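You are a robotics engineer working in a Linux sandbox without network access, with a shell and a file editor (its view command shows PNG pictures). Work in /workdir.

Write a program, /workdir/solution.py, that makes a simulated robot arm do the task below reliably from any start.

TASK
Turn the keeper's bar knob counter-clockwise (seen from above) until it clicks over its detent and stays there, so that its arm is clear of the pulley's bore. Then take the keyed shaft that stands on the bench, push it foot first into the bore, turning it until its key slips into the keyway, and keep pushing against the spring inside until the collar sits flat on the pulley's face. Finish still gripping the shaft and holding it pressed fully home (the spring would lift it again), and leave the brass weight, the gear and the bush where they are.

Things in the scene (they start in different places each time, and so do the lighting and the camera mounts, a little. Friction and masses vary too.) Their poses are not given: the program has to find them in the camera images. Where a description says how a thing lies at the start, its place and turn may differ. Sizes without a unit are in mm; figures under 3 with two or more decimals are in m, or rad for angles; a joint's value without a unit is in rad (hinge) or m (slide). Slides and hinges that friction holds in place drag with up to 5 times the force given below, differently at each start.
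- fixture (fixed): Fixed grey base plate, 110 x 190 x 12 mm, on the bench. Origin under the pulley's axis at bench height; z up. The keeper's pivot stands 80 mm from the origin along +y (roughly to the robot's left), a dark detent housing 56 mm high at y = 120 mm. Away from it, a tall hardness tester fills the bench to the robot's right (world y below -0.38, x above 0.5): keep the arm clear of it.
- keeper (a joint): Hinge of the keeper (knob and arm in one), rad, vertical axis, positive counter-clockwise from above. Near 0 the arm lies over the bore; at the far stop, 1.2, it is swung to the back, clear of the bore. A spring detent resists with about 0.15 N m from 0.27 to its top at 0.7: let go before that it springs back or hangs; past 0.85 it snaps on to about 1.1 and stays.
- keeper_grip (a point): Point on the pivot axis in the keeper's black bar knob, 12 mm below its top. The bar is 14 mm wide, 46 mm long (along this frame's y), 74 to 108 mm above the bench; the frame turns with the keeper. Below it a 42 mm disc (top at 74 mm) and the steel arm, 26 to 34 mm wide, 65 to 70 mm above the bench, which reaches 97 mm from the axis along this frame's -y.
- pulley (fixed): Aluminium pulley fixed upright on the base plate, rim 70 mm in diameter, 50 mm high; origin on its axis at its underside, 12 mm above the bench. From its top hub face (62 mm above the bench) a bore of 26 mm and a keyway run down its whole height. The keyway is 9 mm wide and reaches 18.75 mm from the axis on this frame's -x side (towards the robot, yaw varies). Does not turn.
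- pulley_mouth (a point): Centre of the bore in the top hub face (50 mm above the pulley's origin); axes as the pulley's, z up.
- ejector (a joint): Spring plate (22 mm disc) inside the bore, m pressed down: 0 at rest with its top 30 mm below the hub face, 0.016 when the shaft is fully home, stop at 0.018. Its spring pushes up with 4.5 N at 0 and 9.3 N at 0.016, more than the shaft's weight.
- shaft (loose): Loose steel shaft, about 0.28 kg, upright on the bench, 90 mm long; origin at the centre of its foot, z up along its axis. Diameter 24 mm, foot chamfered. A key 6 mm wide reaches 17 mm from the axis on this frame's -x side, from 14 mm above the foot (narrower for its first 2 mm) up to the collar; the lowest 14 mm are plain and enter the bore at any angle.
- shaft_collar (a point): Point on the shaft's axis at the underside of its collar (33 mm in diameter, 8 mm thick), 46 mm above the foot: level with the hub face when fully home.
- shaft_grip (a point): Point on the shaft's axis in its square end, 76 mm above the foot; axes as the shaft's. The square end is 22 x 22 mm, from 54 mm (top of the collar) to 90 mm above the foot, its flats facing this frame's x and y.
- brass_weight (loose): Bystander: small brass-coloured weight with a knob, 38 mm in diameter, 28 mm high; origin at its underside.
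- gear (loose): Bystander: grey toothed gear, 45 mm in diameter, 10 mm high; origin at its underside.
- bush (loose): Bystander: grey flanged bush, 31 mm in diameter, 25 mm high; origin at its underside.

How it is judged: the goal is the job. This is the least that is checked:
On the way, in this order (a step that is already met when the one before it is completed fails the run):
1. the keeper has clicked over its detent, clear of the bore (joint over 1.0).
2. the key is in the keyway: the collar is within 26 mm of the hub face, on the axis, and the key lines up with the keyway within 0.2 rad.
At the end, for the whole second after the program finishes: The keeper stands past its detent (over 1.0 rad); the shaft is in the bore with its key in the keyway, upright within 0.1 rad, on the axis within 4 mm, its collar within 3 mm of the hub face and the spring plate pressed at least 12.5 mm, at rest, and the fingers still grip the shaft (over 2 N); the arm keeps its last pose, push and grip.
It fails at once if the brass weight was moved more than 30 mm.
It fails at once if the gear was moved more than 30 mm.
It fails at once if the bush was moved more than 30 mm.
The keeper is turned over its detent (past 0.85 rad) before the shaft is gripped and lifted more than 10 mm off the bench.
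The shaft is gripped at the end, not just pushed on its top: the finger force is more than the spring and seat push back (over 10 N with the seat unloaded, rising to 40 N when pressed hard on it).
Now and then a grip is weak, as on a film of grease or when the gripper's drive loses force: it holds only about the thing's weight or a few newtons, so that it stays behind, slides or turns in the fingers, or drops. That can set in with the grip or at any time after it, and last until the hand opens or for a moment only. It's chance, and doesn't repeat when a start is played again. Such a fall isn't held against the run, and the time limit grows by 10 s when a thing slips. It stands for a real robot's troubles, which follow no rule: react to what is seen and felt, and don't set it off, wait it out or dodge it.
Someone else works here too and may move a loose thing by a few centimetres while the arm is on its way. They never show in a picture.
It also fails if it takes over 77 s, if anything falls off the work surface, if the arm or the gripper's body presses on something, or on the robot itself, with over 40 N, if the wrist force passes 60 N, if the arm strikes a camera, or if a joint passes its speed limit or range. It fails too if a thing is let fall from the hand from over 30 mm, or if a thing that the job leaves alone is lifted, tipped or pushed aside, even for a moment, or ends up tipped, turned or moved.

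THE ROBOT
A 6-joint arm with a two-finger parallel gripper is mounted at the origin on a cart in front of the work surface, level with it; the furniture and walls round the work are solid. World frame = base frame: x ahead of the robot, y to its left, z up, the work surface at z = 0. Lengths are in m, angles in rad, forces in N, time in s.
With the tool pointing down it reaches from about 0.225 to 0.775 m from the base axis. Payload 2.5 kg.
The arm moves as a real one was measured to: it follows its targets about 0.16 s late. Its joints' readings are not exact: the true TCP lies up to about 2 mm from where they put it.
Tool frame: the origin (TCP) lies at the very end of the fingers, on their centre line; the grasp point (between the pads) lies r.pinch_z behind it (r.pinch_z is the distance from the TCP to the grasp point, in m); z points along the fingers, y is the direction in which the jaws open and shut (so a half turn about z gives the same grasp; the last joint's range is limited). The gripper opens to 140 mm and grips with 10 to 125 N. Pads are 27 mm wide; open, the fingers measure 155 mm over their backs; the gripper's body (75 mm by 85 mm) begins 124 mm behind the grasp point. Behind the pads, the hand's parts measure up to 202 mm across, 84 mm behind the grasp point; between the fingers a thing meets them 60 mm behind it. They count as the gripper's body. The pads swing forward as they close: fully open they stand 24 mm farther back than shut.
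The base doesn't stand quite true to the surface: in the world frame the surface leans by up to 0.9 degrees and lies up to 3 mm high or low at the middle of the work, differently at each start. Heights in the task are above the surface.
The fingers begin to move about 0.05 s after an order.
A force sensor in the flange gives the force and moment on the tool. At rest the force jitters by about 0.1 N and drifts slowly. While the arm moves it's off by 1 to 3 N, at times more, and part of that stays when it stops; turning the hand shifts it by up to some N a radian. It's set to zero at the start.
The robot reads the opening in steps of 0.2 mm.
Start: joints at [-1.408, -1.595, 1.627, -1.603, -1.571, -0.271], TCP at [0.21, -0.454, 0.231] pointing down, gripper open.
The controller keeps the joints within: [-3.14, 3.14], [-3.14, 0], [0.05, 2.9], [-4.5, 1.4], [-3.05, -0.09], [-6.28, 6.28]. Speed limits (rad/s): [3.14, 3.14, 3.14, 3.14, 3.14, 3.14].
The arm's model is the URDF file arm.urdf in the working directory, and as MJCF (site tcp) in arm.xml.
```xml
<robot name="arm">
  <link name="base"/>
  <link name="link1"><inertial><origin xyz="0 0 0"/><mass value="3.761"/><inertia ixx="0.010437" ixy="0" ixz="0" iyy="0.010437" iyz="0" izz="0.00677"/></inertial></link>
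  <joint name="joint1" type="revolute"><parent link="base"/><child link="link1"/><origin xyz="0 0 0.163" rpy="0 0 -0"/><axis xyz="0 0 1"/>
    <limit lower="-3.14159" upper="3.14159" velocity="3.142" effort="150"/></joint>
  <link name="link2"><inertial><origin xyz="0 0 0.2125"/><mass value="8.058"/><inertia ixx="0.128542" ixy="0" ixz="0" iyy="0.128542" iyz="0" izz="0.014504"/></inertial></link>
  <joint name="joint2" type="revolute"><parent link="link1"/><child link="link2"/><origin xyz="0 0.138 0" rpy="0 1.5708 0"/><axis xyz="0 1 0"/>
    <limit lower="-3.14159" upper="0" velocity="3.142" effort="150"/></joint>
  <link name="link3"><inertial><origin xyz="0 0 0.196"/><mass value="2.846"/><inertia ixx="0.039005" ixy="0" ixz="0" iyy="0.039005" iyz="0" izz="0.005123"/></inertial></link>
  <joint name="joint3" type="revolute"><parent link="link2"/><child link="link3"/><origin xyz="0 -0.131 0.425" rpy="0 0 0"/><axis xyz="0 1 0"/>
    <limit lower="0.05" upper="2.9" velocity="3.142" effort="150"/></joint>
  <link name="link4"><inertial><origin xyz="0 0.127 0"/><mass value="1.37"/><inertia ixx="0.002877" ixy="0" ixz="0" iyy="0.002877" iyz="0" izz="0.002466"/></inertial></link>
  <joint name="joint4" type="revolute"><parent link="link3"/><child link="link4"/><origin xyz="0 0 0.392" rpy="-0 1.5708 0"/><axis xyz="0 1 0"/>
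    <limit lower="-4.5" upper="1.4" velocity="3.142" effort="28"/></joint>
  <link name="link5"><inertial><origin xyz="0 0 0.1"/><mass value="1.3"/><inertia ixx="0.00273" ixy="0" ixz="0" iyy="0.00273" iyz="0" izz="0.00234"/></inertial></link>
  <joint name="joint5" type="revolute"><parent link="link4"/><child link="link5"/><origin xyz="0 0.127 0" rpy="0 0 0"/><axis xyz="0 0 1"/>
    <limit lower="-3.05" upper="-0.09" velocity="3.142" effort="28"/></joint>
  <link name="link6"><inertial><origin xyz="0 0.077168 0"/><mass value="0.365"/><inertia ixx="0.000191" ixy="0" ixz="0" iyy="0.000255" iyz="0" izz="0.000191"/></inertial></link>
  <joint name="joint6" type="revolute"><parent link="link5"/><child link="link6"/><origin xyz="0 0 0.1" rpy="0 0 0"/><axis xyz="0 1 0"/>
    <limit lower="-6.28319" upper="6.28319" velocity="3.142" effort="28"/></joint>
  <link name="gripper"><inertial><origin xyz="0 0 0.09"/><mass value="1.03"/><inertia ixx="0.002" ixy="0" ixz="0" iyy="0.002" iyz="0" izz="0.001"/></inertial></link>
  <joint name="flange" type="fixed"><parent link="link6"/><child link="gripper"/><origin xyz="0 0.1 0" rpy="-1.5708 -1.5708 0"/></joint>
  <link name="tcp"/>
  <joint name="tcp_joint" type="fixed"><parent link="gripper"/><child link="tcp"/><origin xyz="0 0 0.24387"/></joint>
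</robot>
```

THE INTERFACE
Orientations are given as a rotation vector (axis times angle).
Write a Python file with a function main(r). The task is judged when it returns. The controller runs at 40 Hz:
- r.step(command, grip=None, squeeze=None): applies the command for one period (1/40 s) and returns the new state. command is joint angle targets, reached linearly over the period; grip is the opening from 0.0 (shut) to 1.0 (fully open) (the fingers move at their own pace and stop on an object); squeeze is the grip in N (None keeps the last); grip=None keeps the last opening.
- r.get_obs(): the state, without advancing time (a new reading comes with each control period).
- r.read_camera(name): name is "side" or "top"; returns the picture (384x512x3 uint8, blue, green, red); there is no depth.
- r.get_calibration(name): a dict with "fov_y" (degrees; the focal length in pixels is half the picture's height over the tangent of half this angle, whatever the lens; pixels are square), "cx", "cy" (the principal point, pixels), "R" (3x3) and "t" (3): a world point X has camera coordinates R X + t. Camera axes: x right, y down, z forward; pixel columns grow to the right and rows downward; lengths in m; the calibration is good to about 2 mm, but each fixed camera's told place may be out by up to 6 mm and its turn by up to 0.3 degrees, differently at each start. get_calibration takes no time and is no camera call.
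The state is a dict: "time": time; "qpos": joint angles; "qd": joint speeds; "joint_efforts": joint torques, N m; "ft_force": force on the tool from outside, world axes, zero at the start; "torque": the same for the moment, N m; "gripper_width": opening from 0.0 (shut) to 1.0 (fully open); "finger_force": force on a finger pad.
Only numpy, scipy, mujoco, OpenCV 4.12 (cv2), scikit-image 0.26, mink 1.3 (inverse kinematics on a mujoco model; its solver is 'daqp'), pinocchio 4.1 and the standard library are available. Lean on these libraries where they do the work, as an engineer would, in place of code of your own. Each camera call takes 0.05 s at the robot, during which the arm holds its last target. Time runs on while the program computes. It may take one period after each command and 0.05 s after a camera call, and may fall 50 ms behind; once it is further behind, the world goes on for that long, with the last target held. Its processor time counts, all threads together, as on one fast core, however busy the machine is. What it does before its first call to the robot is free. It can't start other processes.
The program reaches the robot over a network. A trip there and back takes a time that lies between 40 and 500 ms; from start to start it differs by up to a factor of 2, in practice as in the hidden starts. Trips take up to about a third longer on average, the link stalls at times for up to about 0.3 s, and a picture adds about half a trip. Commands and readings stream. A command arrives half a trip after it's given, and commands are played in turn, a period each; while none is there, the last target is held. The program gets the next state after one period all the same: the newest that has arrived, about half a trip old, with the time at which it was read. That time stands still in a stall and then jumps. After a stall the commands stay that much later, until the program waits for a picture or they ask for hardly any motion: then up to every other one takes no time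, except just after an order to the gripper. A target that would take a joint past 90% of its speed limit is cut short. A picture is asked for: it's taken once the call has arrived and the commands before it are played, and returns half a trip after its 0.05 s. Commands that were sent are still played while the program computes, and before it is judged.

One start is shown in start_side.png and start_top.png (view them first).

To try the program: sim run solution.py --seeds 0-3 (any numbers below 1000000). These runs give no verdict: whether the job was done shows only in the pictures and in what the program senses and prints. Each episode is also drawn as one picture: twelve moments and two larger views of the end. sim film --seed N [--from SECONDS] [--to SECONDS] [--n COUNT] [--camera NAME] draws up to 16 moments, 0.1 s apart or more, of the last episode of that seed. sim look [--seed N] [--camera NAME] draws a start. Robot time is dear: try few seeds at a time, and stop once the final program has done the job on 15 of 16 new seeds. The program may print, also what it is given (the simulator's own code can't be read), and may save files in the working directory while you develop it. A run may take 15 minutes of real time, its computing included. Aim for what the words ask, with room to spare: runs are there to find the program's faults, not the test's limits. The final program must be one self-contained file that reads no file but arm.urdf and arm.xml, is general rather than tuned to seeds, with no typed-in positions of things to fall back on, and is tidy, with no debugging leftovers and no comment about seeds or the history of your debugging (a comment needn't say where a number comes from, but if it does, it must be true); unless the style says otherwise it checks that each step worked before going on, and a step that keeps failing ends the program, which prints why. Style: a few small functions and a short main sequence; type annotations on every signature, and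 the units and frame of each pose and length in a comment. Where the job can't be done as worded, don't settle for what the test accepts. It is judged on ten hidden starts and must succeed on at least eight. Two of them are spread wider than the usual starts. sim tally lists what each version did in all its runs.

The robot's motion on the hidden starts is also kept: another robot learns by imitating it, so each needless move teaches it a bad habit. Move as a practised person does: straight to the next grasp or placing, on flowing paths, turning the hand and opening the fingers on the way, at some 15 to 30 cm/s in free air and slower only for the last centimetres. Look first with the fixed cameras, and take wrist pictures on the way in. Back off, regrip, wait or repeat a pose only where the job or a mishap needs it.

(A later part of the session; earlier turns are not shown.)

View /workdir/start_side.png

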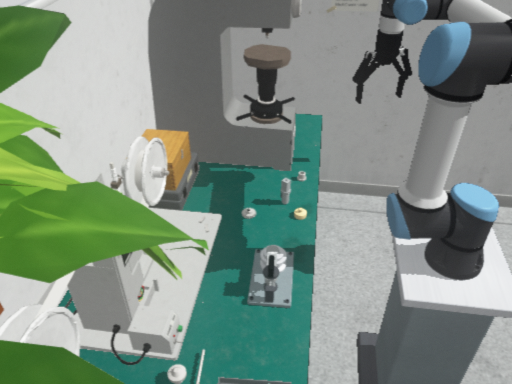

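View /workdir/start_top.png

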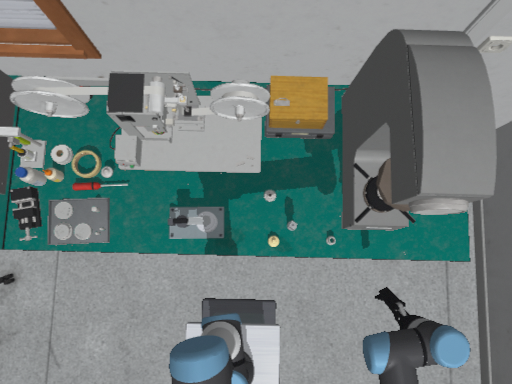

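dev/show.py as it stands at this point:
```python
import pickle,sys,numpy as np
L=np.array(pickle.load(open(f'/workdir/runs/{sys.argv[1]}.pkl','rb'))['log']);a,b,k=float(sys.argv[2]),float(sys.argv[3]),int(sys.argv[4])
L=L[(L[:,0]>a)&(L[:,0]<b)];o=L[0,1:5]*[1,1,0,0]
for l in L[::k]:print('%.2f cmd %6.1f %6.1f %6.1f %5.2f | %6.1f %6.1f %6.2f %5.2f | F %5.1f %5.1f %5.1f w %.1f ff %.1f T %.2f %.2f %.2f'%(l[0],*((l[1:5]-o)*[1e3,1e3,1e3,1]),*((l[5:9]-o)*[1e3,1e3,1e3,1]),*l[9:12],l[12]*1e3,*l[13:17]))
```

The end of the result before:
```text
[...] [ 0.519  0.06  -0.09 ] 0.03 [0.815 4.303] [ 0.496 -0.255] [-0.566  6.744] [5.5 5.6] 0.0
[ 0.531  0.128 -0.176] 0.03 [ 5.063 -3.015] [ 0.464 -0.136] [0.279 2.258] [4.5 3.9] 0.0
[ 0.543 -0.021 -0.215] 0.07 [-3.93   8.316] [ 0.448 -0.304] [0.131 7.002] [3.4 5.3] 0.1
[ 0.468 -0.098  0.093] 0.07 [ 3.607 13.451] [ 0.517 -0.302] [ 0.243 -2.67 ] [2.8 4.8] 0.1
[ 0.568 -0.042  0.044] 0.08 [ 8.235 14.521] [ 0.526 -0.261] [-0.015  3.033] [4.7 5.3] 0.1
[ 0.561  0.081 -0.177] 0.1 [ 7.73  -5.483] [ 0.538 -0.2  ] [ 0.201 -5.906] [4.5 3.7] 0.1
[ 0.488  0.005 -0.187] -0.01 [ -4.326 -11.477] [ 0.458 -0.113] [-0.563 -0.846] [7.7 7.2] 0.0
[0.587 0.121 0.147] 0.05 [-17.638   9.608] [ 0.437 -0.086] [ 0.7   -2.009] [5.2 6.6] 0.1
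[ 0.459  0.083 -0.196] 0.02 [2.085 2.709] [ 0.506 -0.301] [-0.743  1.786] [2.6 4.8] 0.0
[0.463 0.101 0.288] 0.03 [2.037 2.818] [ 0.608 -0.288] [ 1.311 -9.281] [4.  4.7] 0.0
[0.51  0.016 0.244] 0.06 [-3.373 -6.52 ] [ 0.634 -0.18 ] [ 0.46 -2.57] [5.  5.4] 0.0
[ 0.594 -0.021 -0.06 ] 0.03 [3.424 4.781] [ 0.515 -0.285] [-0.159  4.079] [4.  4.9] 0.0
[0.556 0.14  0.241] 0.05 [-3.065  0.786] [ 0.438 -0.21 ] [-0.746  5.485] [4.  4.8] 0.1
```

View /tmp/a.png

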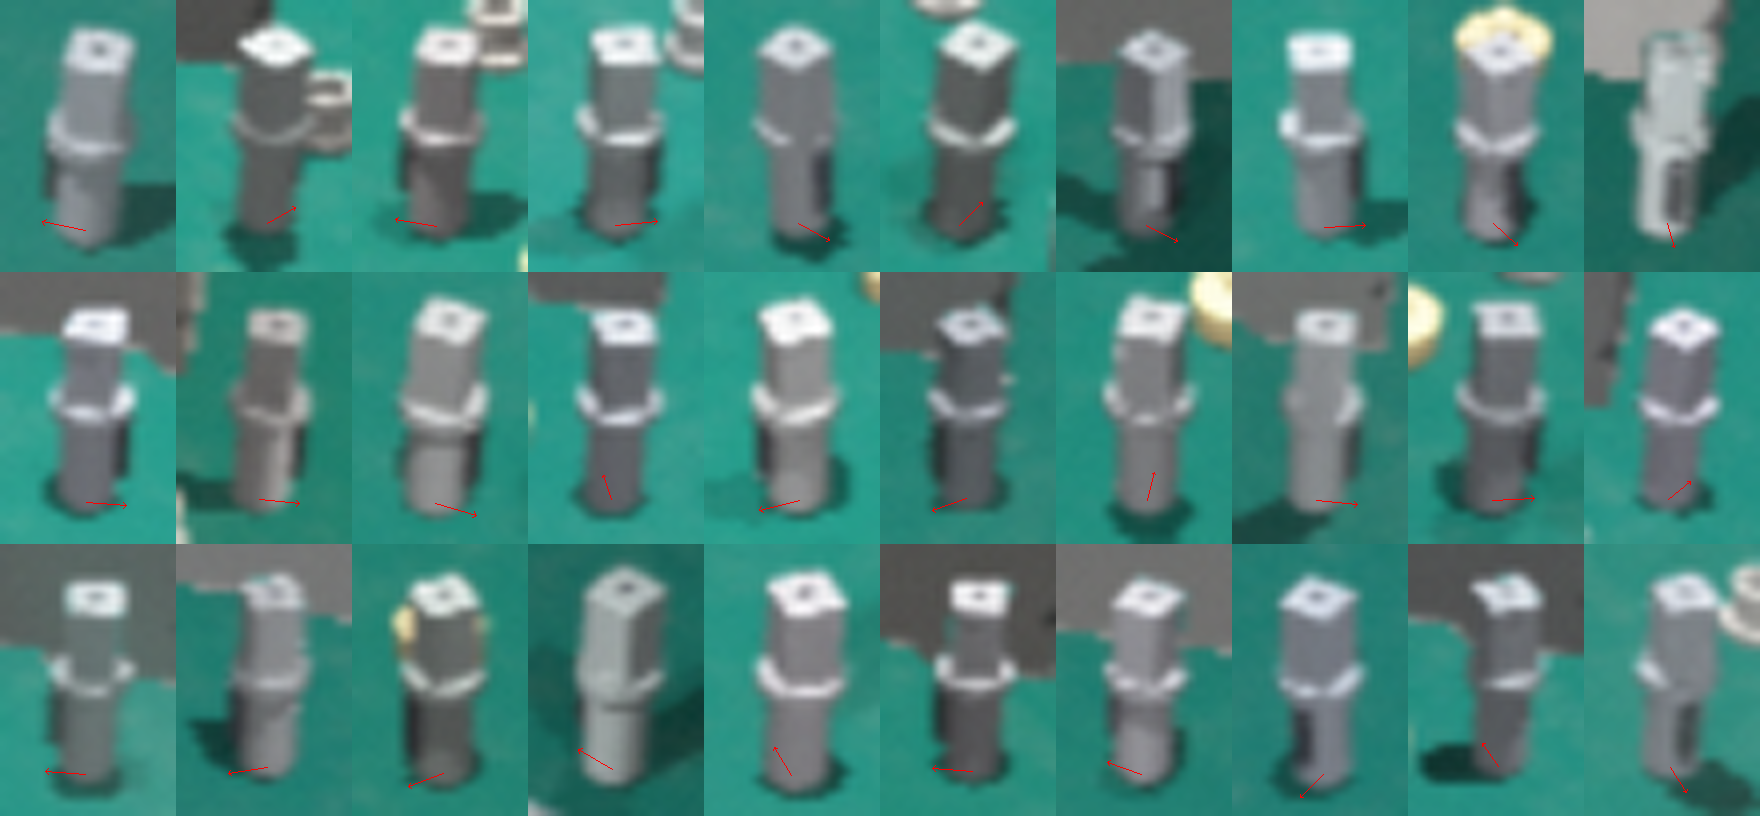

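```bash
cd /workdir; python dev/show.py 14956771 14 39 16
```

```bash
cd /workdir; sed -n '255,800p' solution.py; awk 'length>105' solution.py | wc -l
```

```text
14.03 cmd    0.0    0.0  150.5 -0.21 |  -11.4  -65.9 143.61 -0.62 | F  -0.0  -0.0  -0.8 w 19.7 ff 59.3 T -0.03 0.02 -0.03
14.43 cmd   17.3   95.5  156.1  0.38 |    7.9   41.1 154.48  0.04 | F  -0.0   0.1   0.6 w 19.7 ff 59.3 T -0.02 0.05 -0.06
14.82 cmd   18.8  104.1  129.3  0.43 |   18.3  101.9 147.78  0.42 | F  -0.0  -0.2   0.1 w 19.7 ff 59.3 T -0.01 0.03 -0.12
15.23 cmd   18.8  104.1  124.1  0.43 |   18.6  104.1 125.42  0.43 | F   0.0  -0.0   0.1 w 19.7 ff 59.3 T -0.10 0.03 -0.12
15.63 cmd   18.8  104.1  121.9  0.43 |   18.7  104.1 123.44  0.43 | F  -0.0  -0.0   0.2 w 19.7 ff 59.3 T -0.11 0.04 -0.10
16.02 cmd   18.8  104.1  117.9  0.43 |   18.6  104.1 120.09  0.43 | F  -0.0  -0.0   0.3 w 19.7 ff 59.3 T -0.11 0.05 -0.12
16.43 cmd   18.8  104.1  114.0  0.43 |   18.6  103.6 116.61  0.43 | F  -7.1  -3.6  11.1 w 19.7 ff 60.3 T -1.28 2.41 -0.12
16.82 cmd   18.8  104.1  113.1  0.43 |   18.1  103.5 112.90  0.43 | F  -5.0  -5.0   1.2 w 19.7 ff 59.5 T -1.74 1.68 -0.11
17.23 cmd   18.8  104.1  123.7  0.43 |   18.0  103.5 113.80  0.43 | F   0.1   0.1  -0.4 w 19.7 ff 59.3 T -1.68 1.47 -0.12
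17.62 cmd   18.8  104.0  149.0  0.43 |   18.7  104.1 132.52  0.43 | F   0.2   0.2   0.0 w 19.7 ff 59.4 T -0.08 0.02 -0.11
18.02 cmd    9.2   50.7  169.9  0.59 |   17.4   96.4 160.77  0.45 | F   0.1   0.3   0.5 w 19.7 ff 59.3 T 0.16 -0.01 -0.10
18.43 cmd  -10.7  -59.4  170.0  0.91 |    2.0    8.6 169.74  0.71 | F  -0.0  -0.2  -0.1 w 19.7 ff 59.3 T -0.11 0.03 -0.15
18.82 cmd  -30.7 -169.6  170.0  1.24 |  -17.8 -101.2 169.81  1.04 | F   0.0  -0.0   0.2 w 19.7 ff 59.3 T -0.14 0.03 -0.18
19.23 cmd  -48.7 -269.2  165.4  1.54 |  -37.7 -211.2 169.80  1.36 | F   0.0  -0.1  -0.6 w 19.7 ff 59.3 T -0.17 0.00 -0.21
19.62 cmd  -50.8 -281.0  122.5  1.57 |  -50.3 -278.2 150.83  1.56 | F   0.0   0.1  -0.3 w 19.7 ff 59.3 T -0.26 0.03 -0.21
20.02 cmd  -50.8 -281.0   80.7  1.57 |  -50.8 -281.0 104.16  1.57 | F  -0.0   0.0  -0.0 w 19.7 ff 59.3 T -0.14 -0.02 -0.24
20.43 cmd  -50.8 -281.0   76.5  1.57 |  -51.0 -280.8  77.53  1.57 | F  -0.0   0.0  -0.0 w 19.7 ff 59.3 T -0.14 -0.03 -0.23
20.83 cmd  -50.8 -281.0   73.5  1.57 |  -51.0 -280.9  74.92  1.57 | F  -0.0  -0.0   0.2 w 19.7 ff 59.3 T -0.14 -0.02 -0.22
21.23 cmd  -50.8 -281.0   70.9  1.57 |  -50.9 -280.9  72.31  1.57 | F  -0.0  -0.0   0.4 w 19.7 ff 59.3 T -0.15 -0.03 -0.23
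21.63 cmd  -50.8 -281.0   68.2  1.57 |  -50.9 -280.9  69.55  1.57 | F  -0.0   0.0   0.3 w 19.7 ff 59.3 T -0.13 -0.01 -0.22
22.02 cmd  -50.8 -281.0   65.5  1.57 |  -50.9 -280.9  66.91  1.57 | F  -0.0   0.0   0.4 w 19.7 ff 59.3 T -0.14 -0.02 -0.21
22.43 cmd  -50.8 -281.0   62.8  1.57 |  -50.9 -280.9  64.23  1.57 | F  -0.0   0.0   0.5 w 19.7 ff 59.3 T -0.14 -0.03 -0.25
22.82 cmd  -50.8 -281.0   60.4  1.57 |  -50.7 -281.2  62.16  1.57 | F  -2.0   1.9  12.3 w 19.7 ff 60.8 T 0.60 0.74 -0.24
23.23 cmd  -50.8 -281.0   60.9  1.57 |  -50.3 -281.6  62.04  1.57 | F  -3.3   3.4  21.8 w 19.7 ff 61.7 T 0.97 1.02 -0.22
23.58 cmd  -50.8 -281.0   64.5  1.57 |  -50.8 -281.0  60.91  1.57 | F  -0.1   0.1   3.3 w 56.1 ff 0.0 T -0.13 -0.01 -0.25
24.02 cmd  -54.6 -278.5  122.2  1.57 |  -50.9 -280.9  63.67  1.57 | F  -0.1   0.1   2.0 w 58.0 ff 0.0 T -0.11 -0.01 -0.21
24.43 cmd -126.6 -230.9  161.6  1.57 |  -53.9 -279.1 115.36  1.57 | F   0.2  -0.1   2.1 w 58.0 ff 0.0 T -0.17 -0.08 -0.22
24.83 cmd -213.8 -173.2  192.3  1.57 | -118.2 -236.9 159.02  1.57 | F  -0.0   0.0   2.9 w 58.0 ff 0.0 T -0.12 0.00 -0.24
26.14 cmd -235.7 -158.7  200.0  1.57 | -235.7 -158.7 199.99  1.57 | F  -0.2   0.1   2.6 w 58.0 ff 0.0 T -0.12 0.00 -0.23
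26.53 cmd -195.9 -184.2  186.1  1.58 | -230.0 -162.5 198.20  1.57 | F  -0.4   0.3   3.3 w 58.0 ff 0.0 T -0.03 0.12 -0.23
26.93 cmd -105.7 -242.1  154.5  1.59 | -160.1 -207.9 174.27  1.58 | F  -0.1   0.1   3.3 w 58.0 ff 0.0 T -0.12 0.02 -0.23
27.33 cmd  -50.6 -277.5  135.2  1.60 |  -74.0 -262.8 143.78  1.59 | F   0.2  -0.1   2.5 w 58.0 ff 0.0 T -0.20 -0.13 -0.22
27.99 cmd  -50.1 -277.8  126.3  1.60 |  -50.1 -277.8 134.78  1.60 | F  -0.1   0.1   2.7 w 58.0 ff 0.0 T -0.11 -0.00 -0.21
28.40 cmd  -50.1 -277.8   79.3  1.60 |  -50.0 -277.9 106.74  1.60 | F  -0.0   0.1   3.5 w 58.0 ff 0.0 T -0.14 -0.02 -0.23
28.79 cmd  -50.1 -277.8   61.7  1.60 |  -50.2 -277.8  67.45  1.60 | F  -0.1   0.1   3.0 w 58.0 ff 0.0 T -0.11 -0.00 -0.22
29.20 cmd  -50.1 -277.8   61.7  1.60 |  -49.9 -278.0  62.03  1.60 | F  -0.3   0.5   6.6 w 19.7 ff 60.4 T 0.02 -0.04 -0.21
29.58 cmd  -50.1 -277.8   86.0  1.60 |  -50.2 -277.7  63.76  1.60 | F   0.1  -0.0  -0.9 w 21.7 ff 5.6 T -0.13 -0.20 -0.23
29.99 cmd  -41.4 -229.6  126.6  1.46 |  -49.0 -271.9 107.05  1.58 | F  -0.0  -0.3   0.6 w 19.3 ff 65.0 T -0.36 0.03 -0.23
30.39 cmd  -21.7 -120.2  138.0  1.14 |  -36.1 -201.5 129.39  1.38 | F   0.1   0.6   0.4 w 19.3 ff 65.0 T 0.14 -0.05 -0.21
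30.79 cmd   -1.9  -10.5  149.4  0.83 |  -20.7 -117.3 138.15  1.13 | F   0.0   0.1  -0.5 w 19.3 ff 65.1 T -0.14 0.01 -0.20
31.20 cmd   16.3   90.2  157.3  0.54 |   -0.5   -5.7 149.70  0.81 | F   0.0  -0.0  -0.3 w 19.3 ff 65.1 T -0.12 0.01 -0.15
31.59 cmd   18.8  104.1  131.7  0.50 |   16.3   88.6 155.76  0.55 | F   0.0   0.2   0.3 w 19.3 ff 65.1 T 0.16 -0.02 -0.13
31.99 cmd   18.8  104.1  123.9  0.50 |   18.6  104.0 131.46  0.50 | F  -0.0  -0.1  -0.4 w 19.3 ff 65.1 T -0.09 0.02 -0.13
32.40 cmd   18.8  104.1  121.2  0.50 |   18.6  104.1 122.48  0.50 | F  -0.0  -0.1  -0.4 w 19.3 ff 65.1 T -0.09 0.03 -0.10
32.79 cmd   18.8  104.1  118.8  0.50 |   18.6  104.1 120.35  0.50 | F  -0.0  -0.1   0.1 w 19.3 ff 65.1 T -0.09 0.02 -0.13
33.19 cmd   18.8  104.1  116.7  0.50 |   18.7  104.1 118.23  0.50 | F   0.1  -0.1  -0.2 w 19.3 ff 65.1 T -0.10 -0.01 -0.13
33.59 cmd   18.8  104.1  109.5  0.50 |   18.7  104.1 115.20  0.50 | F   0.1  -0.1  -0.1 w 19.3 ff 65.1 T -0.10 -0.02 -0.10
34.00 cmd   18.8  104.1  107.4  0.50 |   18.7  104.1 108.57  0.50 | F   0.4  -0.2  -0.3 w 19.3 ff 65.1 T -0.11 -0.13 -0.12
34.39 cmd   18.8  104.1  105.2  0.50 |   18.7  104.1 106.47  0.50 | F   0.4  -0.1   0.1 w 19.3 ff 65.1 T -0.10 -0.13 -0.11
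34.78 cmd   18.8  104.1  103.3  0.50 |   18.7  104.1 104.86  0.50 | F   0.4  -0.1  -0.2 w 19.3 ff 65.1 T -0.10 -0.13 -0.14
35.19 cmd   18.8  104.1  101.4  0.50 |   18.7  104.1 102.92  0.50 | F   0.4  -0.2   0.2 w 19.3 ff 65.1 T -0.13 -0.12 -0.13
35.59 cmd   18.8  104.1   99.4  0.50 |   18.7  104.1 101.02  0.50 | F   0.5  -0.1   0.1 w 19.3 ff 65.1 T -0.11 -0.14 -0.12
35.99 cmd   18.8  104.1   89.3  0.50 |   18.7  104.1  98.58  0.50 | F   0.3  -0.1   0.4 w 19.3 ff 65.1 T -0.10 -0.07 -0.12
36.39 cmd   18.8  104.1   78.1  0.50 |   18.9  104.1  87.95  0.50 | F  -1.1  -0.0   5.9 w 19.3 ff 65.7 T -0.07 0.40 -0.11
36.79 cmd   18.8  104.1   77.0  0.50 |   19.0  104.1  78.38  0.50 | F  -1.7  -0.2   8.5 w 19.3 ff 66.0 T -0.13 0.60 -0.14
37.19 cmd   18.8  104.1   76.1  0.50 |   19.6  104.1  77.29  0.50 | F  -3.7   0.1  20.4 w 19.3 ff 67.3 T -0.02 1.28 -0.13
37.59 cmd   18.8  104.1   76.1  0.50 |   19.6  104.1  77.31  0.50 | F  -3.0   0.1  19.2 w 19.3 ff 67.1 T -0.03 1.02 -0.13
```

```text
    centre = np.array([0, 0.039])  # m, the plate's middle in the fixture's frame
    scores = []
    for yaw in yaws:
        local = cells @ turn(yaw)
        edge = (np.abs(local) - [0.055, 0.095]).max(-1)
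        inner, outer, pulley, knob = (mask.astype(np.float32) / mask.sum() for mask in (
            np.abs(edge + 0.006) < 0.006, np.abs(edge - 0.006) < 0.006,
            np.linalg.norm(local + centre, axis=-1) < 0.030,
            np.linalg.norm(local + centre - PIVOT, axis=-1) < 0.020))
        scores.append(cv2.filter2D(solid, -1, inner - outer)
                      + cv2.filter2D(grey, -1, pulley - knob) / 300)
    if np.max(scores) < 0.6:
        raise Failure("the fixture is not in view")
    best, row, column = np.unravel_index(np.argmax(scores), np.shape(scores))
    return np.r_[area[row, column] - turn(yaws[best]) @ centre, yaws[best]]


def fit_fixture(view: View, rough: Array) -> Array:
    """The fixture's (x, y, yaw, keeper angle), from a rough guess of the same."""
    state = rough
    for rounds in (3, 2):
        patch = Patch(view, fixture_model(state[3]), state)
        state = refine(lambda s: patch.misfit(fixture_model(s[3]), s), state,
                       [0.001, 0.001, 0.01, 0.03], rounds)
    return state


def read_keeper(views: list[View], fixture: Array) -> float:
    """The keeper's angle."""
    angles = np.arange(0, 1.25, 0.1)
    sweep = [piece for angle in angles[::3] for piece in fixture_model(angle)[-4:]]
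    patches = [Patch(view, fixture_model(0) + sweep, fixture) for view in views]
    costs = [sum(patch.cost(fixture_model(angle), fixture) for patch in patches) for angle in angles]
    return angles[np.argmin(costs)]


def read_keyway(views: list[View], fixture: Array) -> float:
    """The pulley's yaw in the world, from the keyway in its open hub face."""
    yaws, costs = np.arange(-1.2, 1.21, 0.1), 0
    fits = []
    for view in views:
        patch = Patch(view, [Prism(disc(0.032), HUB_Z, HUB_Z, 0)], fixture)
        xy = refine(lambda p: patch.misfit(fixture_model(KEEPER_OPEN), np.r_[p, fixture[2]]),
                    fixture[:2], [0.001, 0.001], 2)
        fits.append((patch, xy))
        costs += np.array([patch.cost(fixture_model(KEEPER_OPEN, yaw), np.r_[xy, fixture[2]])
                           for yaw in yaws])

    def misfit(state: Array) -> Array:
        """State: the pulley's yaw on the plate, then its (x, y) in each view."""
        return np.concatenate([patch.misfit(fixture_model(KEEPER_OPEN, state[0]), np.r_[xy, fixture[2]])
                               for (patch, _), xy in zip(fits, state[1:].reshape(-1, 2))])

    start = np.r_[yaws[np.argmin(costs)], np.ravel([xy for _, xy in fits])]
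    return fixture[2] + refine(misfit, start, [0.08] + [0.0007] * 2 * len(fits), 3)[0]


def spot_shaft(views: list[View], area: Array) -> list[Array]:
    """The likeliest places (x, y) of a standing shaft: a grey column with bench on both sides."""
    score = 0
    for view in views:
        across = (view.eye[:2] - area) @ turn(np.pi / 2)
        across /= np.linalg.norm(across, axis=-1, keepdims=True)
        solid = np.array([[view.sample(view.solid, area + across * side, z)
                           for z in (0.008, 0.02, 0.035, 0.05, 0.07, 0.09)]
                          for side in (-0.007, 0.007, -0.024, 0.024)])
        on, beside = solid[:2], solid[2:, :3]
        fit = (on.mean((0, 1)) + on.min((0, 1)) - beside.mean((0, 1)) - beside.mean(1).max(0)
               + view.sample(view.grey, area, 0.09) / 500)
        score += fit if view is views[0] else maximum_filter(fit, (3, 7))  # the cameras differ a little
    peaks = (score == maximum_filter(score, 7)) & (score > score.max() - 0.5)
    return list(area[peaks][np.argsort(-score[peaks])[:3]])


def centre_shaft(view: View, xy: Array) -> tuple[Patch, Array]:
    """The patch and place (x, y) of a standing shaft near `xy`."""
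    for _ in range(2):
        patch = Patch(view, ROUND_SHAFT, np.r_[xy, 0])
        xy = refine(lambda p: patch.misfit(ROUND_SHAFT, np.r_[p, 0]), xy, [0.001, 0.001], 3)
    return Patch(view, [Prism(disc(0.034), 0.005, 0.090, 0)], np.r_[xy, 0]), xy


def fit_shaft(views: list[View], area: Array) -> tuple[Array, Array]:
    """The shaft's place (x, y) in each view and its four possible yaws, the likeliest first."""
    fits = max(([centre_shaft(view, xy) for view in views] for xy in spot_shaft(views, area)),
               key=lambda fit: min(patch.gain(ROUND_SHAFT, np.r_[xy, 0]) for patch, xy in fit))
    if any(patch.gain(ROUND_SHAFT, np.r_[xy, 0]) < patch.cost(ROUND_SHAFT, np.r_[xy, 0])
           for patch, xy in fits):
        raise Unseen("no standing shaft is in view")
    patches, places = zip(*fits)

    def misfit(state: Array) -> Array:
        """State: the shaft's yaw, then its (x, y) in each view."""
        poses = [np.r_[xy, state[0]] for xy in state[1:].reshape(-1, 2)]
        return np.concatenate([patch.misfit(shaft_model(patch.view, pose), pose)
                               for patch, pose in zip(patches, poses)])

    state = min((np.r_[yaw, np.ravel(places)] for yaw in np.arange(0, 2 * np.pi, np.pi / 12)),
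                key=lambda s: np.sum(misfit(s) ** 2))
    state = refine(misfit, state, [0.08] + [0.0007] * 2 * len(views), 3)
    side, xy = patches[-1], state[-2:]
    yaws = state[0] + np.arange(4) * np.pi / 2
    costs = []
    for yaw in yaws:
        model = shaft_model(side.view, np.r_[xy, yaw])
        place = refine(lambda p: side.misfit(model, np.r_[p, yaw]), xy, [0.0007, 0.0007], 2)
        costs.append(side.cost(model, np.r_[place, yaw]))
    return state[1:].reshape(-1, 2), yaws[np.argsort(costs)]


@dataclass
class Shaft:
    """Where the shaft stands."""
    xy: Array         # m, of its axis
    rise: float       # m, the bench under it above the bench under the fixture
    yaws: Array       # rad, its four possible yaws, the likeliest first
    side_xy: Array    # m, where the side camera alone puts it


class Scene:
    """What is known of the parts, with both cameras tied to the fixture."""

    def __init__(self, robot: Any) -> None:
        self.robot = robot
        self.shifts = {"top": np.zeros(2), "side": np.zeros(2)}  # m, corrections to the cameras
        top, side = self.look()
        from_top = fit_fixture(top, np.r_[spot_fixture(top, np.arange(-1, 1.01, 0.1)), 0.05])
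        from_side = fit_fixture(side, np.r_[spot_fixture(side, from_top[2:3]), from_top[3]])
        if np.linalg.norm(from_side[:2] - from_top[:2]) > 0.04:
            raise Failure("the cameras disagree on where the fixture is")
        state = from_top + (from_side - from_top) * [0.5, 0.3, 0.4, 0.3]
        self.fixture, self.keeper = state[:3], state[3]
        for name, view, seen in (("top", top, from_top), ("side", side, from_side)):
            self.shifts[name] = state[:2] - seen[:2]
            view.eye[:2] += self.shifts[name]
        self.keyway = self.fixture[2]  # rad, the pulley's yaw
        self.find_shaft(top, side)

    def look(self, names: tuple[str, ...] = ("top", "side")) -> list[View]:
        """New pictures."""
        pictures = [self.robot.read_camera(name) for name in names]
        return [View(picture, self.robot.get_calibration(name), self.shifts[name])
                for name, picture in zip(names, pictures)]

    @property
    def pivot(self) -> Array:
        """The keeper's axis (x, y)."""
        return self.fixture[:2] + turn(self.fixture[2]) @ PIVOT

    def move_pivot(self, felt: Array) -> None:
        """Shift everything seen so that the keeper's axis lies where it was felt."""
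        offset = felt - self.pivot
        for xy in (self.fixture[:2], self.shaft.xy, self.shaft.side_xy, *self.shifts.values()):
            xy += offset

    def find_shaft(self, top: View, side: View) -> None:
        """Find the shaft anywhere. A higher bench shows as a farther place in the side view."""
        (from_top, from_side), yaws = fit_shaft([top, side], grid(*REACH, 0.004))
        slope = (side.eye[2] - 0.05) / (side.eye[1] - from_top[1])
        rise = np.clip(0.55 * slope * (from_top[1] - from_side[1]), -0.006, 0.006)
        xy = from_top + (from_side - from_top) * [0.5, 0] + rise * (top.eye[:2] - from_top) / top.eye[2]
        self.shaft = Shaft(xy, rise, yaws, from_side)

    def check_shaft(self, side: View) -> None:
        """Follow the shaft if it has been moved; the hand hides it from the top camera."""
        old = self.shaft
        (seen,), yaws = fit_shaft([side], grid(old.side_xy - 0.08, old.side_xy + 0.08, 0.004))
        if np.linalg.norm(seen - old.side_xy) > 0.004:
            self.shaft = Shaft(old.xy + seen - old.side_xy, old.rise, yaws, seen)


# ---------------------------------------------------------------- the arm

def smooth_path(poses: list[Array], speeds: list[float], turn_speed: float = TURN_SPEED,
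                blend: float = 0.55) -> Array:
    """Hand poses, one a period, along straight legs whose corners are rounded over `blend` s."""
    legs = np.diff(poses, axis=0)
    spans = np.maximum(np.linalg.norm(legs[:, :3], axis=1) / speeds, np.abs(legs[:, 3]) / turn_speed)
    knots = np.r_[0, np.cumsum(spans + 1e-6)]
    window = np.hanning(round(blend / PERIOD) + 1)
    times = np.arange(-blend, knots[-1] + blend + PERIOD, PERIOD)
    return np.transpose([np.convolve(np.interp(times, knots, axis), window / window.sum(), "valid")
                         for axis in np.transpose(poses)])[2:]


class Arm:
    """The arm, driven by hand poses."""

    def __init__(self, robot: Any) -> None:
        self.robot = robot
        self.model = mujoco.MjModel.from_xml_path("arm.xml")
        self.data = mujoco.MjData(self.model)
        self.raw_force = np.zeros(3)   # N, lightly smoothed
        self.zero = np.zeros(3)        # N, the sensor's reading without contact
        self.order: dict = {}          # the gripper's next order
        state = robot.get_obs()
        self.joints = np.array(state["qpos"])
        self.read(state)
        self.target = self.pose.copy()
        self.stride = np.zeros(4)      # the target's last change

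    def tcp(self, joints: Array) -> tuple[Array, Array]:
        """Position and rotation matrix of the TCP."""
        self.data.qpos[:] = joints
        mujoco.mj_kinematics(self.model, self.data)
        return self.data.site_xpos[0], self.data.site_xmat[0].reshape(3, 3)

    def read(self, state: dict) -> None:
        """Take in a state. Sideways force comes from the moment, which drifts less in a turn."""
        joints = state["qpos"]
        position, axes = self.tcp(joints)
        self.pose = np.r_[position, nearest(np.arctan2(axes[1, 0], axes[0, 0]), joints[0] - joints[5])]
        moment = state["torque"]
        force = np.array([-moment[1] / LEVER, moment[0] / LEVER, state["ft_force"][2]])
        self.raw_force += 0.5 * (force - self.raw_force)
        self.force = self.raw_force - self.zero
        self.width = state["gripper_width"] * FULL_OPENING
        self.finger_force = state["finger_force"]
        self.time = state["time"]

    def tare(self) -> None:
        """Draw the force's zero towards the present reading; call only without contact."""
        self.zero += 0.3 * (self.raw_force - self.zero)

    def grip(self, opening: float, squeeze: Optional[float] = None) -> None:
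        """Order an opening (m) and a squeeze (N), sent with the next step."""
        self.order = {"grip": opening / FULL_OPENING, "squeeze": squeeze}

    def step(self, pose: Array) -> None:
        """Command a hand pose for one period."""
        wanted = Rotation.from_euler("xz", [np.pi, pose[3]]).as_matrix()
        jacobian = np.zeros((6, 6))
        for _ in range(2):
            position, axes = self.tcp(self.joints)
            mujoco.mj_comPos(self.model, self.data)
            mujoco.mj_jacSite(self.model, self.data, jacobian[:3], jacobian[3:], 0)
            error = np.r_[pose[:3] - position, Rotation.from_matrix(wanted @ axes.T).as_rotvec()]
            self.joints = self.joints + np.linalg.solve(jacobian, error)
        if np.abs(error).max() > 0.01:
            raise Failure(f"the hand can't reach {np.round(pose, 3)}")
        self.target, self.stride = np.array(pose, float), pose - self.target
        self.read(self.robot.step(self.joints, **self.order))
        self.order = {}

    def move(self, poses: list[Array], speeds: list[float],
             watch: Callable[[], None] = lambda: None) -> None:
        """Flow through the poses at each leg's speed (m/s), calling `watch` every period."""
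        for pose in smooth_path([self.target, *poses], speeds):
            self.step(pose)
            watch()

    def brake(self) -> None:
        """Bring a broken-off move to a smooth stop."""
        stride = self.stride
        for share in np.linspace(1, 0, 8)[1:]:
            self.step(self.target + share * stride)

    def wait(self, seconds: float) -> None:
        """Hold the target."""
        for _ in range(round(seconds / PERIOD)):
            self.step(self.target)

    def close(self, squeeze: float) -> bool:
        """Shut the fingers until they stop on something; says if they did."""
        self.grip(0.0, squeeze)
        widths = []
        for _ in range(round(1.6 / PERIOD)):
            self.step(self.target)
            widths.append(self.width)
            if self.finger_force > 0.5 * squeeze and len(widths) > 3 and np.ptp(widths[-3:]) < 0.0005:
                break
        return self.width > 0.008


# ---------------------------------------------------------------- the keeper

def turn_knob(arm: Arm, pivot: Array, angle: float) -> Array:
    """Turn the gripped knob by `angle`, giving way sideways. Returns its axis (x, y) as felt.

    The axis lies midway between the pads at every yaw, so each reading puts it on a line.
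    """
    information, evidence = 0.05 * np.eye(2), 0.05 * pivot
    start = arm.target
    yaws = smooth_path([start, start + [0, 0, 0, angle]], [NEAR_SPEED], turn_speed=0.7)[:, 3]
    for yaw in np.r_[np.full(6, start[3]), yaws, np.full(40, yaws[-1])]:
        along, across = turn(arm.pose[3]).T
        push, gap = arm.force[:2] @ across, arm.width - KNOB_WIDTH
        if gap < 0.0005:
            arm.grip(0.0, 14)
        contact = arm.pose[:2] + arm.force[:2] / PAD_STIFFNESS
        if gap < 0.001 or abs(push) > 12:
            middle = contact @ across + np.sign(push) * max(gap, 0) / 2
            information, evidence = information + np.outer(across, across), evidence + across * middle
            pivot = np.linalg.solve(information, evidence)
        change = pivot + (contact - pivot) @ along * turn(yaw)[:, 0] - arm.target[:2]
        arm.step(np.r_[arm.target[:2] + np.clip(0.3 * change, -0.0006, 0.0006), start[2], yaw])
        if yaw > yaws[-1] - 0.002 and arm.pose[3] > yaws[-1] - 0.08:
            break
    return pivot


def open_keeper(arm: Arm, scene: Scene) -> None:
    """Grip the knob, turn it over its detent and let go."""
    yaw = nearest(scene.fixture[2] + scene.keeper + np.pi / 2, arm.target[3] - 0.3, np.pi)
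    arm.grip(OPEN_WIDTH)
    arm.move([np.r_[scene.pivot, HOVER_Z + 0.015, yaw], np.r_[scene.pivot, KNOB_GRIP_Z, yaw]],
             [TRAVEL_SPEED, NEAR_SPEED], arm.tare)
    if arm.close(10):
        scene.move_pivot(turn_knob(arm, scene.pivot, KEEPER_OPEN - scene.keeper))
    arm.grip(OPEN_WIDTH)
    arm.wait(0.1)


def clear_bore(arm: Arm, scene: Scene) -> View:
    """Open the keeper and go on over the shaft, to check it from there. Returns the side view."""
    for _ in range(3):
        open_keeper(arm, scene)
        arm.move([np.r_[arm.target[:2], HOVER_Z, arm.target[3]], over_shaft(arm, scene.shaft)],
                 [0.18, TRAVEL_SPEED])
        top, side = scene.look()
        scene.keeper = read_keeper([top, side], scene.fixture)
        if scene.keeper > 0.95:
            scene.keyway = read_keyway([top, side], scene.fixture)
            return side
        print(f"The keeper stands at {scene.keeper:.1f} rad.")
    raise Failure("the keeper does not stay over its detent")


# ---------------------------------------------------------------- the shaft

def over_shaft(arm: Arm, shaft: Shaft) -> Array:
    """Hand pose over the shaft, on the flats that keep the hand narrow towards the tester."""
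    yaw = nearest(shaft.yaws[0], nearest(np.pi / 2, arm.target[3], np.pi), np.pi / 2)
    return np.r_[shaft.xy, HOVER_Z, yaw]


def check_grip(arm: Arm) -> None:
    """Raise a mishap if the shaft has left the fingers."""
    if arm.width < SHAFT_WIDTH - 0.005:
        raise Dropped("the shaft left the fingers")


def pick_shaft(arm: Arm, shaft: Shaft) -> None:
    """Come down on the shaft and grip its flats."""
    yaw = nearest(shaft.yaws[0], arm.target[3], np.pi / 2)
    grasp = np.r_[shaft.xy, SHAFT_GRIP_Z + shaft.rise / 2, yaw]
    arm.move([np.r_[shaft.xy, 0.120, yaw], grasp], [0.18, NEAR_SPEED])
    arm.close(SHAFT_SQUEEZE)
    if arm.width > SHAFT_WIDTH + 0.008:  # the fingertips have caught the collar
        arm.grip(OPEN_WIDTH)
        arm.move([grasp + [0, 0, 0.005, 0]], [NEAR_SPEED])
        arm.close(SHAFT_SQUEEZE)
    if abs(arm.width - SHAFT_WIDTH) > 0.002:
        raise Mishap("the fingers did not close on the shaft's flats")


def mouth_pose(arm: Arm, scene: Scene) -> Array:
    """For the shaft just gripped: the hand pose with its foot at the bore's mouth, key to keyway."""
    return np.r_[scene.fixture[:2], arm.target[2] - scene.shaft.rise + HUB_Z + 0.001,
                 arm.target[3] + nearest(scene.keyway - scene.shaft.yaws[0], 0)]


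def carry_shaft(arm: Arm, mouth: Array) -> None:
    """Lift the shaft and bring its foot to just over the bore."""
    def watch() -> None:
        """Mind the grip, and keep the force's zero fresh."""
        check_grip(arm)
        arm.tare()

    arm.move([arm.target + [0, 0, 0.060, 0], mouth + [0, 0, 0.040, 0], mouth + [0, 0, 0.003, 0]],
             [0.16, TRAVEL_SPEED, 0.08], watch)


def give_way(arm: Arm) -> Array:
    """One period's shift (x, y) of the target that eases a sideways force."""
    size = np.linalg.norm(arm.force[:2])
    if size < 2.5:
        return np.zeros(2)
    way = arm.force[:2] / size
    room = (arm.pose[:2] - arm.target[:2]) @ way + size / PAD_STIFFNESS
    return way * np.clip(0.25 * room, 0, 0.0003)


def push_down(arm: Arm, mouth_z: float, run_ahead: bool = True) -> tuple[float, float]:
    """Lower the shaft until it stops. Returns the foot's depth and the last travel under load (m).

    The readings come late, so wherever the shaft can strike metal the target leads the hand by
    no more than the wrist can bear. In between, and down the spring's travel, it may run ahead.
    """
    depth = mouth_z - arm.pose[2]
    reached, reached_at = depth, arm.time
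    loaded, slack, keyed = 0.0, 0.0, False  # slack: m that the shaft may have slid up the pads
    for _ in range(round(16 / PERIOD)):
        before, depth, free = depth, mouth_z - arm.pose[2], arm.force[2] < 2.5
        if free:
            loaded, slack = 0.0, slack + loaded
            keyed = keyed or depth > KEYED_DEPTH + min(slack, SHAFT_GRIP_Z - COLLAR_TOP)
        else:
            loaded += depth - before
        if abs(depth - reached) > 0.0003:
            reached, reached_at = depth, arm.time
        if arm.force[2] > 0.75 * HOLD_FORCE and arm.time > reached_at + 0.5:
            return depth, loaded
        goal = depth + (0.002 if arm.force[2] < 11 else HOLD_FORCE / PRESS_STIFFNESS)
        if run_ahead and keyed:
            goal = max(goal, depth - loaded + SPRING_TRAVEL + 0.0003)
        elif run_ahead and free:
            goal = max(goal, KEY_DEPTH - 0.0005 if depth > 0.003 else 0)
        sink = np.clip(0.3 * (goal - mouth_z + arm.target[2]), 0 if free else -0.001,
                       (0.030 if keyed else 0.018) * PERIOD)
        arm.step(arm.target + np.r_[give_way(arm), -sink, 0])
        check_grip(arm)
    raise Mishap("the shaft meets no firm stop")


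def feel_along(arm: Arm, path: Array, side_limit: float) -> bool:
    """Slide along a path of hand poses, pressing lightly, until the shaft sinks; says if it did."""
    rest_z = arm.pose[2] + 0.0002
    for pose in np.r_[path, [path[-1]] * 12]:
        height = arm.target[2] + 0.3 * (min(arm.pose[2], rest_z) - 0.0006 - arm.target[2])
        arm.step(np.r_[pose[:2], height, pose[3]])
        check_grip(arm)
        if arm.pose[2] < rest_z - 0.0006 and arm.force[2] < 8:
            return True
        if np.linalg.norm(arm.force[:2]) > side_limit:
            break
    return False


def find_bore(arm: Arm) -> bool:
    """Spiral the foot outwards over the hub face until it drops in."""
    start = arm.target
    angle = np.sqrt(np.linspace(0, 1, round(8 / PERIOD))) * 5 * np.pi
    spiral = np.c_[np.cos(angle), np.sin(angle), 0 * angle, 0 * angle] * 0.0006 * angle[:, None]
    found = feel_along(arm, start + spiral, side_limit=20)
    arm.move([np.r_[arm.pose[:2], arm.pose[2] + 0.0005, start[3]]], [0.03])
    return found


def about_bore(pose: Array, bore: Array, yaws: Array) -> Array:
    """The hand pose swung round the bore's axis (x, y) to each of the yaws."""
    return np.array([[*bore + turn(yaw - pose[3]) @ (pose[:2] - bore), pose[2], yaw] for yaw in yaws])


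def twist(arm: Arm, yaws: list[float], speed: float) -> Array:
    """Yaws, one a period, from the present one through the given ones at `speed` (rad/s)."""
    poses = [np.r_[0, 0, 0, yaw] for yaw in (arm.target[3], *yaws)]
    return smooth_path(poses, [NEAR_SPEED] * len(yaws), speed, blend=0.3)[:, 3]


def find_keyway(arm: Arm, bore: Array, yaws: Array, mouth_z: float) -> bool:
    """Turn the key on the hub face, round each likely hand yaw in turn, until it slips in."""
    for i, middle in enumerate(yaws):
        reach = 0.26 * (np.sign(middle - arm.target[3]) if i else 1)
        if i:
            lifted = np.r_[arm.target[:2], arm.pose[2] + 0.002, arm.target[3]]
            shift = np.zeros(4)
            for pose in about_bore(lifted, bore, twist(arm, [middle - reach], 1.0)):
                shift[:2] += give_way(arm)
                arm.step(pose + shift)
            if push_down(arm, mouth_z)[0] > mouth_z - lifted[2] + 0.006:
                return True
        sweep = twist(arm, [middle + reach] if i else [middle - reach, middle + reach], 0.22)
        if feel_along(arm, about_bore(arm.target, bore, sweep), side_limit=30):
            middle_of_slot = arm.pose[3] + np.clip(arm.target[3] - arm.pose[3], -0.03, 0.03)
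            for pose in about_bore(arm.target, bore, twist(arm, [middle_of_slot], 0.5)):
                arm.step(pose)
            return True
    return False


def renew_grip(arm: Arm, mouth_z: float) -> float:
    """Slide the slack fingers down onto the collar and grip there, while the pulley carries the
    shaft. Returns the TCP's new height with the foot at the bore's mouth."""
    print("The grip has slipped: gripping again.")
    arm.grip(SHAFT_WIDTH + 0.007)
    arm.wait(0.5)
    push_down(arm, mouth_z, run_ahead=False)
    arm.close(SHAFT_SQUEEZE)
    return mouth_z - (SHAFT_GRIP_Z - COLLAR_TOP)


def insert_shaft(arm: Arm, scene: Scene, mouth: Array, slipped: bool = False) -> None:
    """Push the shaft home, feeling for the bore and the keyway where it stops short."""
    yaws = mouth[3] + nearest(scene.shaft.yaws[0] - scene.shaft.yaws, 0)  # of the hand
    mouth_z = mouth[2]
    for _ in range(6):
        if slipped:
            mouth_z = renew_grip(arm, mouth[2])
        depth, loaded = push_down(arm, mouth_z, run_ahead=not slipped)
        sprung = loaded > SPRING_TRAVEL - 0.003
        home = depth > HOME_DEPTH - (0.010 if sprung or slipped else 0.003)
        slipped = arm.finger_force < 0.7 * SHAFT_SQUEEZE or (sprung and not home)
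        if slipped:
            continue
        if home:
            print(f"The shaft is home: {depth * 1000:.1f} mm deep, {loaded * 1000:.1f} mm of that against "
                  f"the spring, pressed with {arm.force[2]:.0f} N, gripped with {arm.finger_force:.0f} N.")
            return
        print(f"The shaft stops {depth * 1000:.0f} mm deep: feeling for the way in.")
        if depth < KEY_DEPTH / 2 and find_bore(arm):
            mouth_z -= min(depth, 0)
            continue
        mouth_z += np.clip(depth, KEY_DEPTH, KEY_DEPTH + 0.003) - depth
        if not find_keyway(arm, scene.fixture[:2], yaws, mouth_z):
            break
    raise Mishap("the shaft does not go in")


# ---------------------------------------------------------------- mishaps

def catch_in_bore(arm: Arm, mouth: Array) -> bool:
    """Feel for a shaft that has slid out of the fingers into the bore; says if it is there."""
    arm.grip(OPEN_WIDTH)
    arm.wait(0.3)
    arm.move([mouth - [0, 0, KEY_DEPTH, 0]], [0.06])
    return arm.close(10)


def place_shaft(arm: Arm, scene: Scene) -> None:
    """Carry the gripped shaft to the pulley and press it home."""
    mouth = mouth_pose(arm, scene)
    try:
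        carry_shaft(arm, mouth)
        insert_shaft(arm, scene, mouth)
    except Dropped:
        arm.brake()
        if np.linalg.norm(arm.pose[:2] - mouth[:2]) > 0.01 or not catch_in_bore(arm, mouth):
            raise
        insert_shaft(arm, scene, mouth, slipped=True)


def put_back(arm: Arm, shaft: Shaft) -> None:
    """Stand the held shaft where it was taken from."""
    high, place_z = HOVER_Z + 0.035, SHAFT_GRIP_Z + shaft.rise / 2
    yaw = nearest(np.pi / 2, arm.target[3], np.pi)
    arm.move([np.r_[arm.target[:2], high - 0.02, arm.target[3]], np.r_[arm.target[:2], high, arm.target[3]],
              np.r_[shaft.xy, high, yaw], np.r_[shaft.xy, place_z + 0.015, yaw]],
             [0.06, NEAR_SPEED, TRAVEL_SPEED, NEAR_SPEED], arm.tare)
    if arm.width > SHAFT_WIDTH / 2:
        push_down(arm, place_z, run_ahead=False)


def start_over(arm: Arm, scene: Scene, survey: bool) -> View:
    """Get the empty hand back over the standing shaft, if asked by way of a survey with both
    cameras. Returns a side view from there."""
3
```

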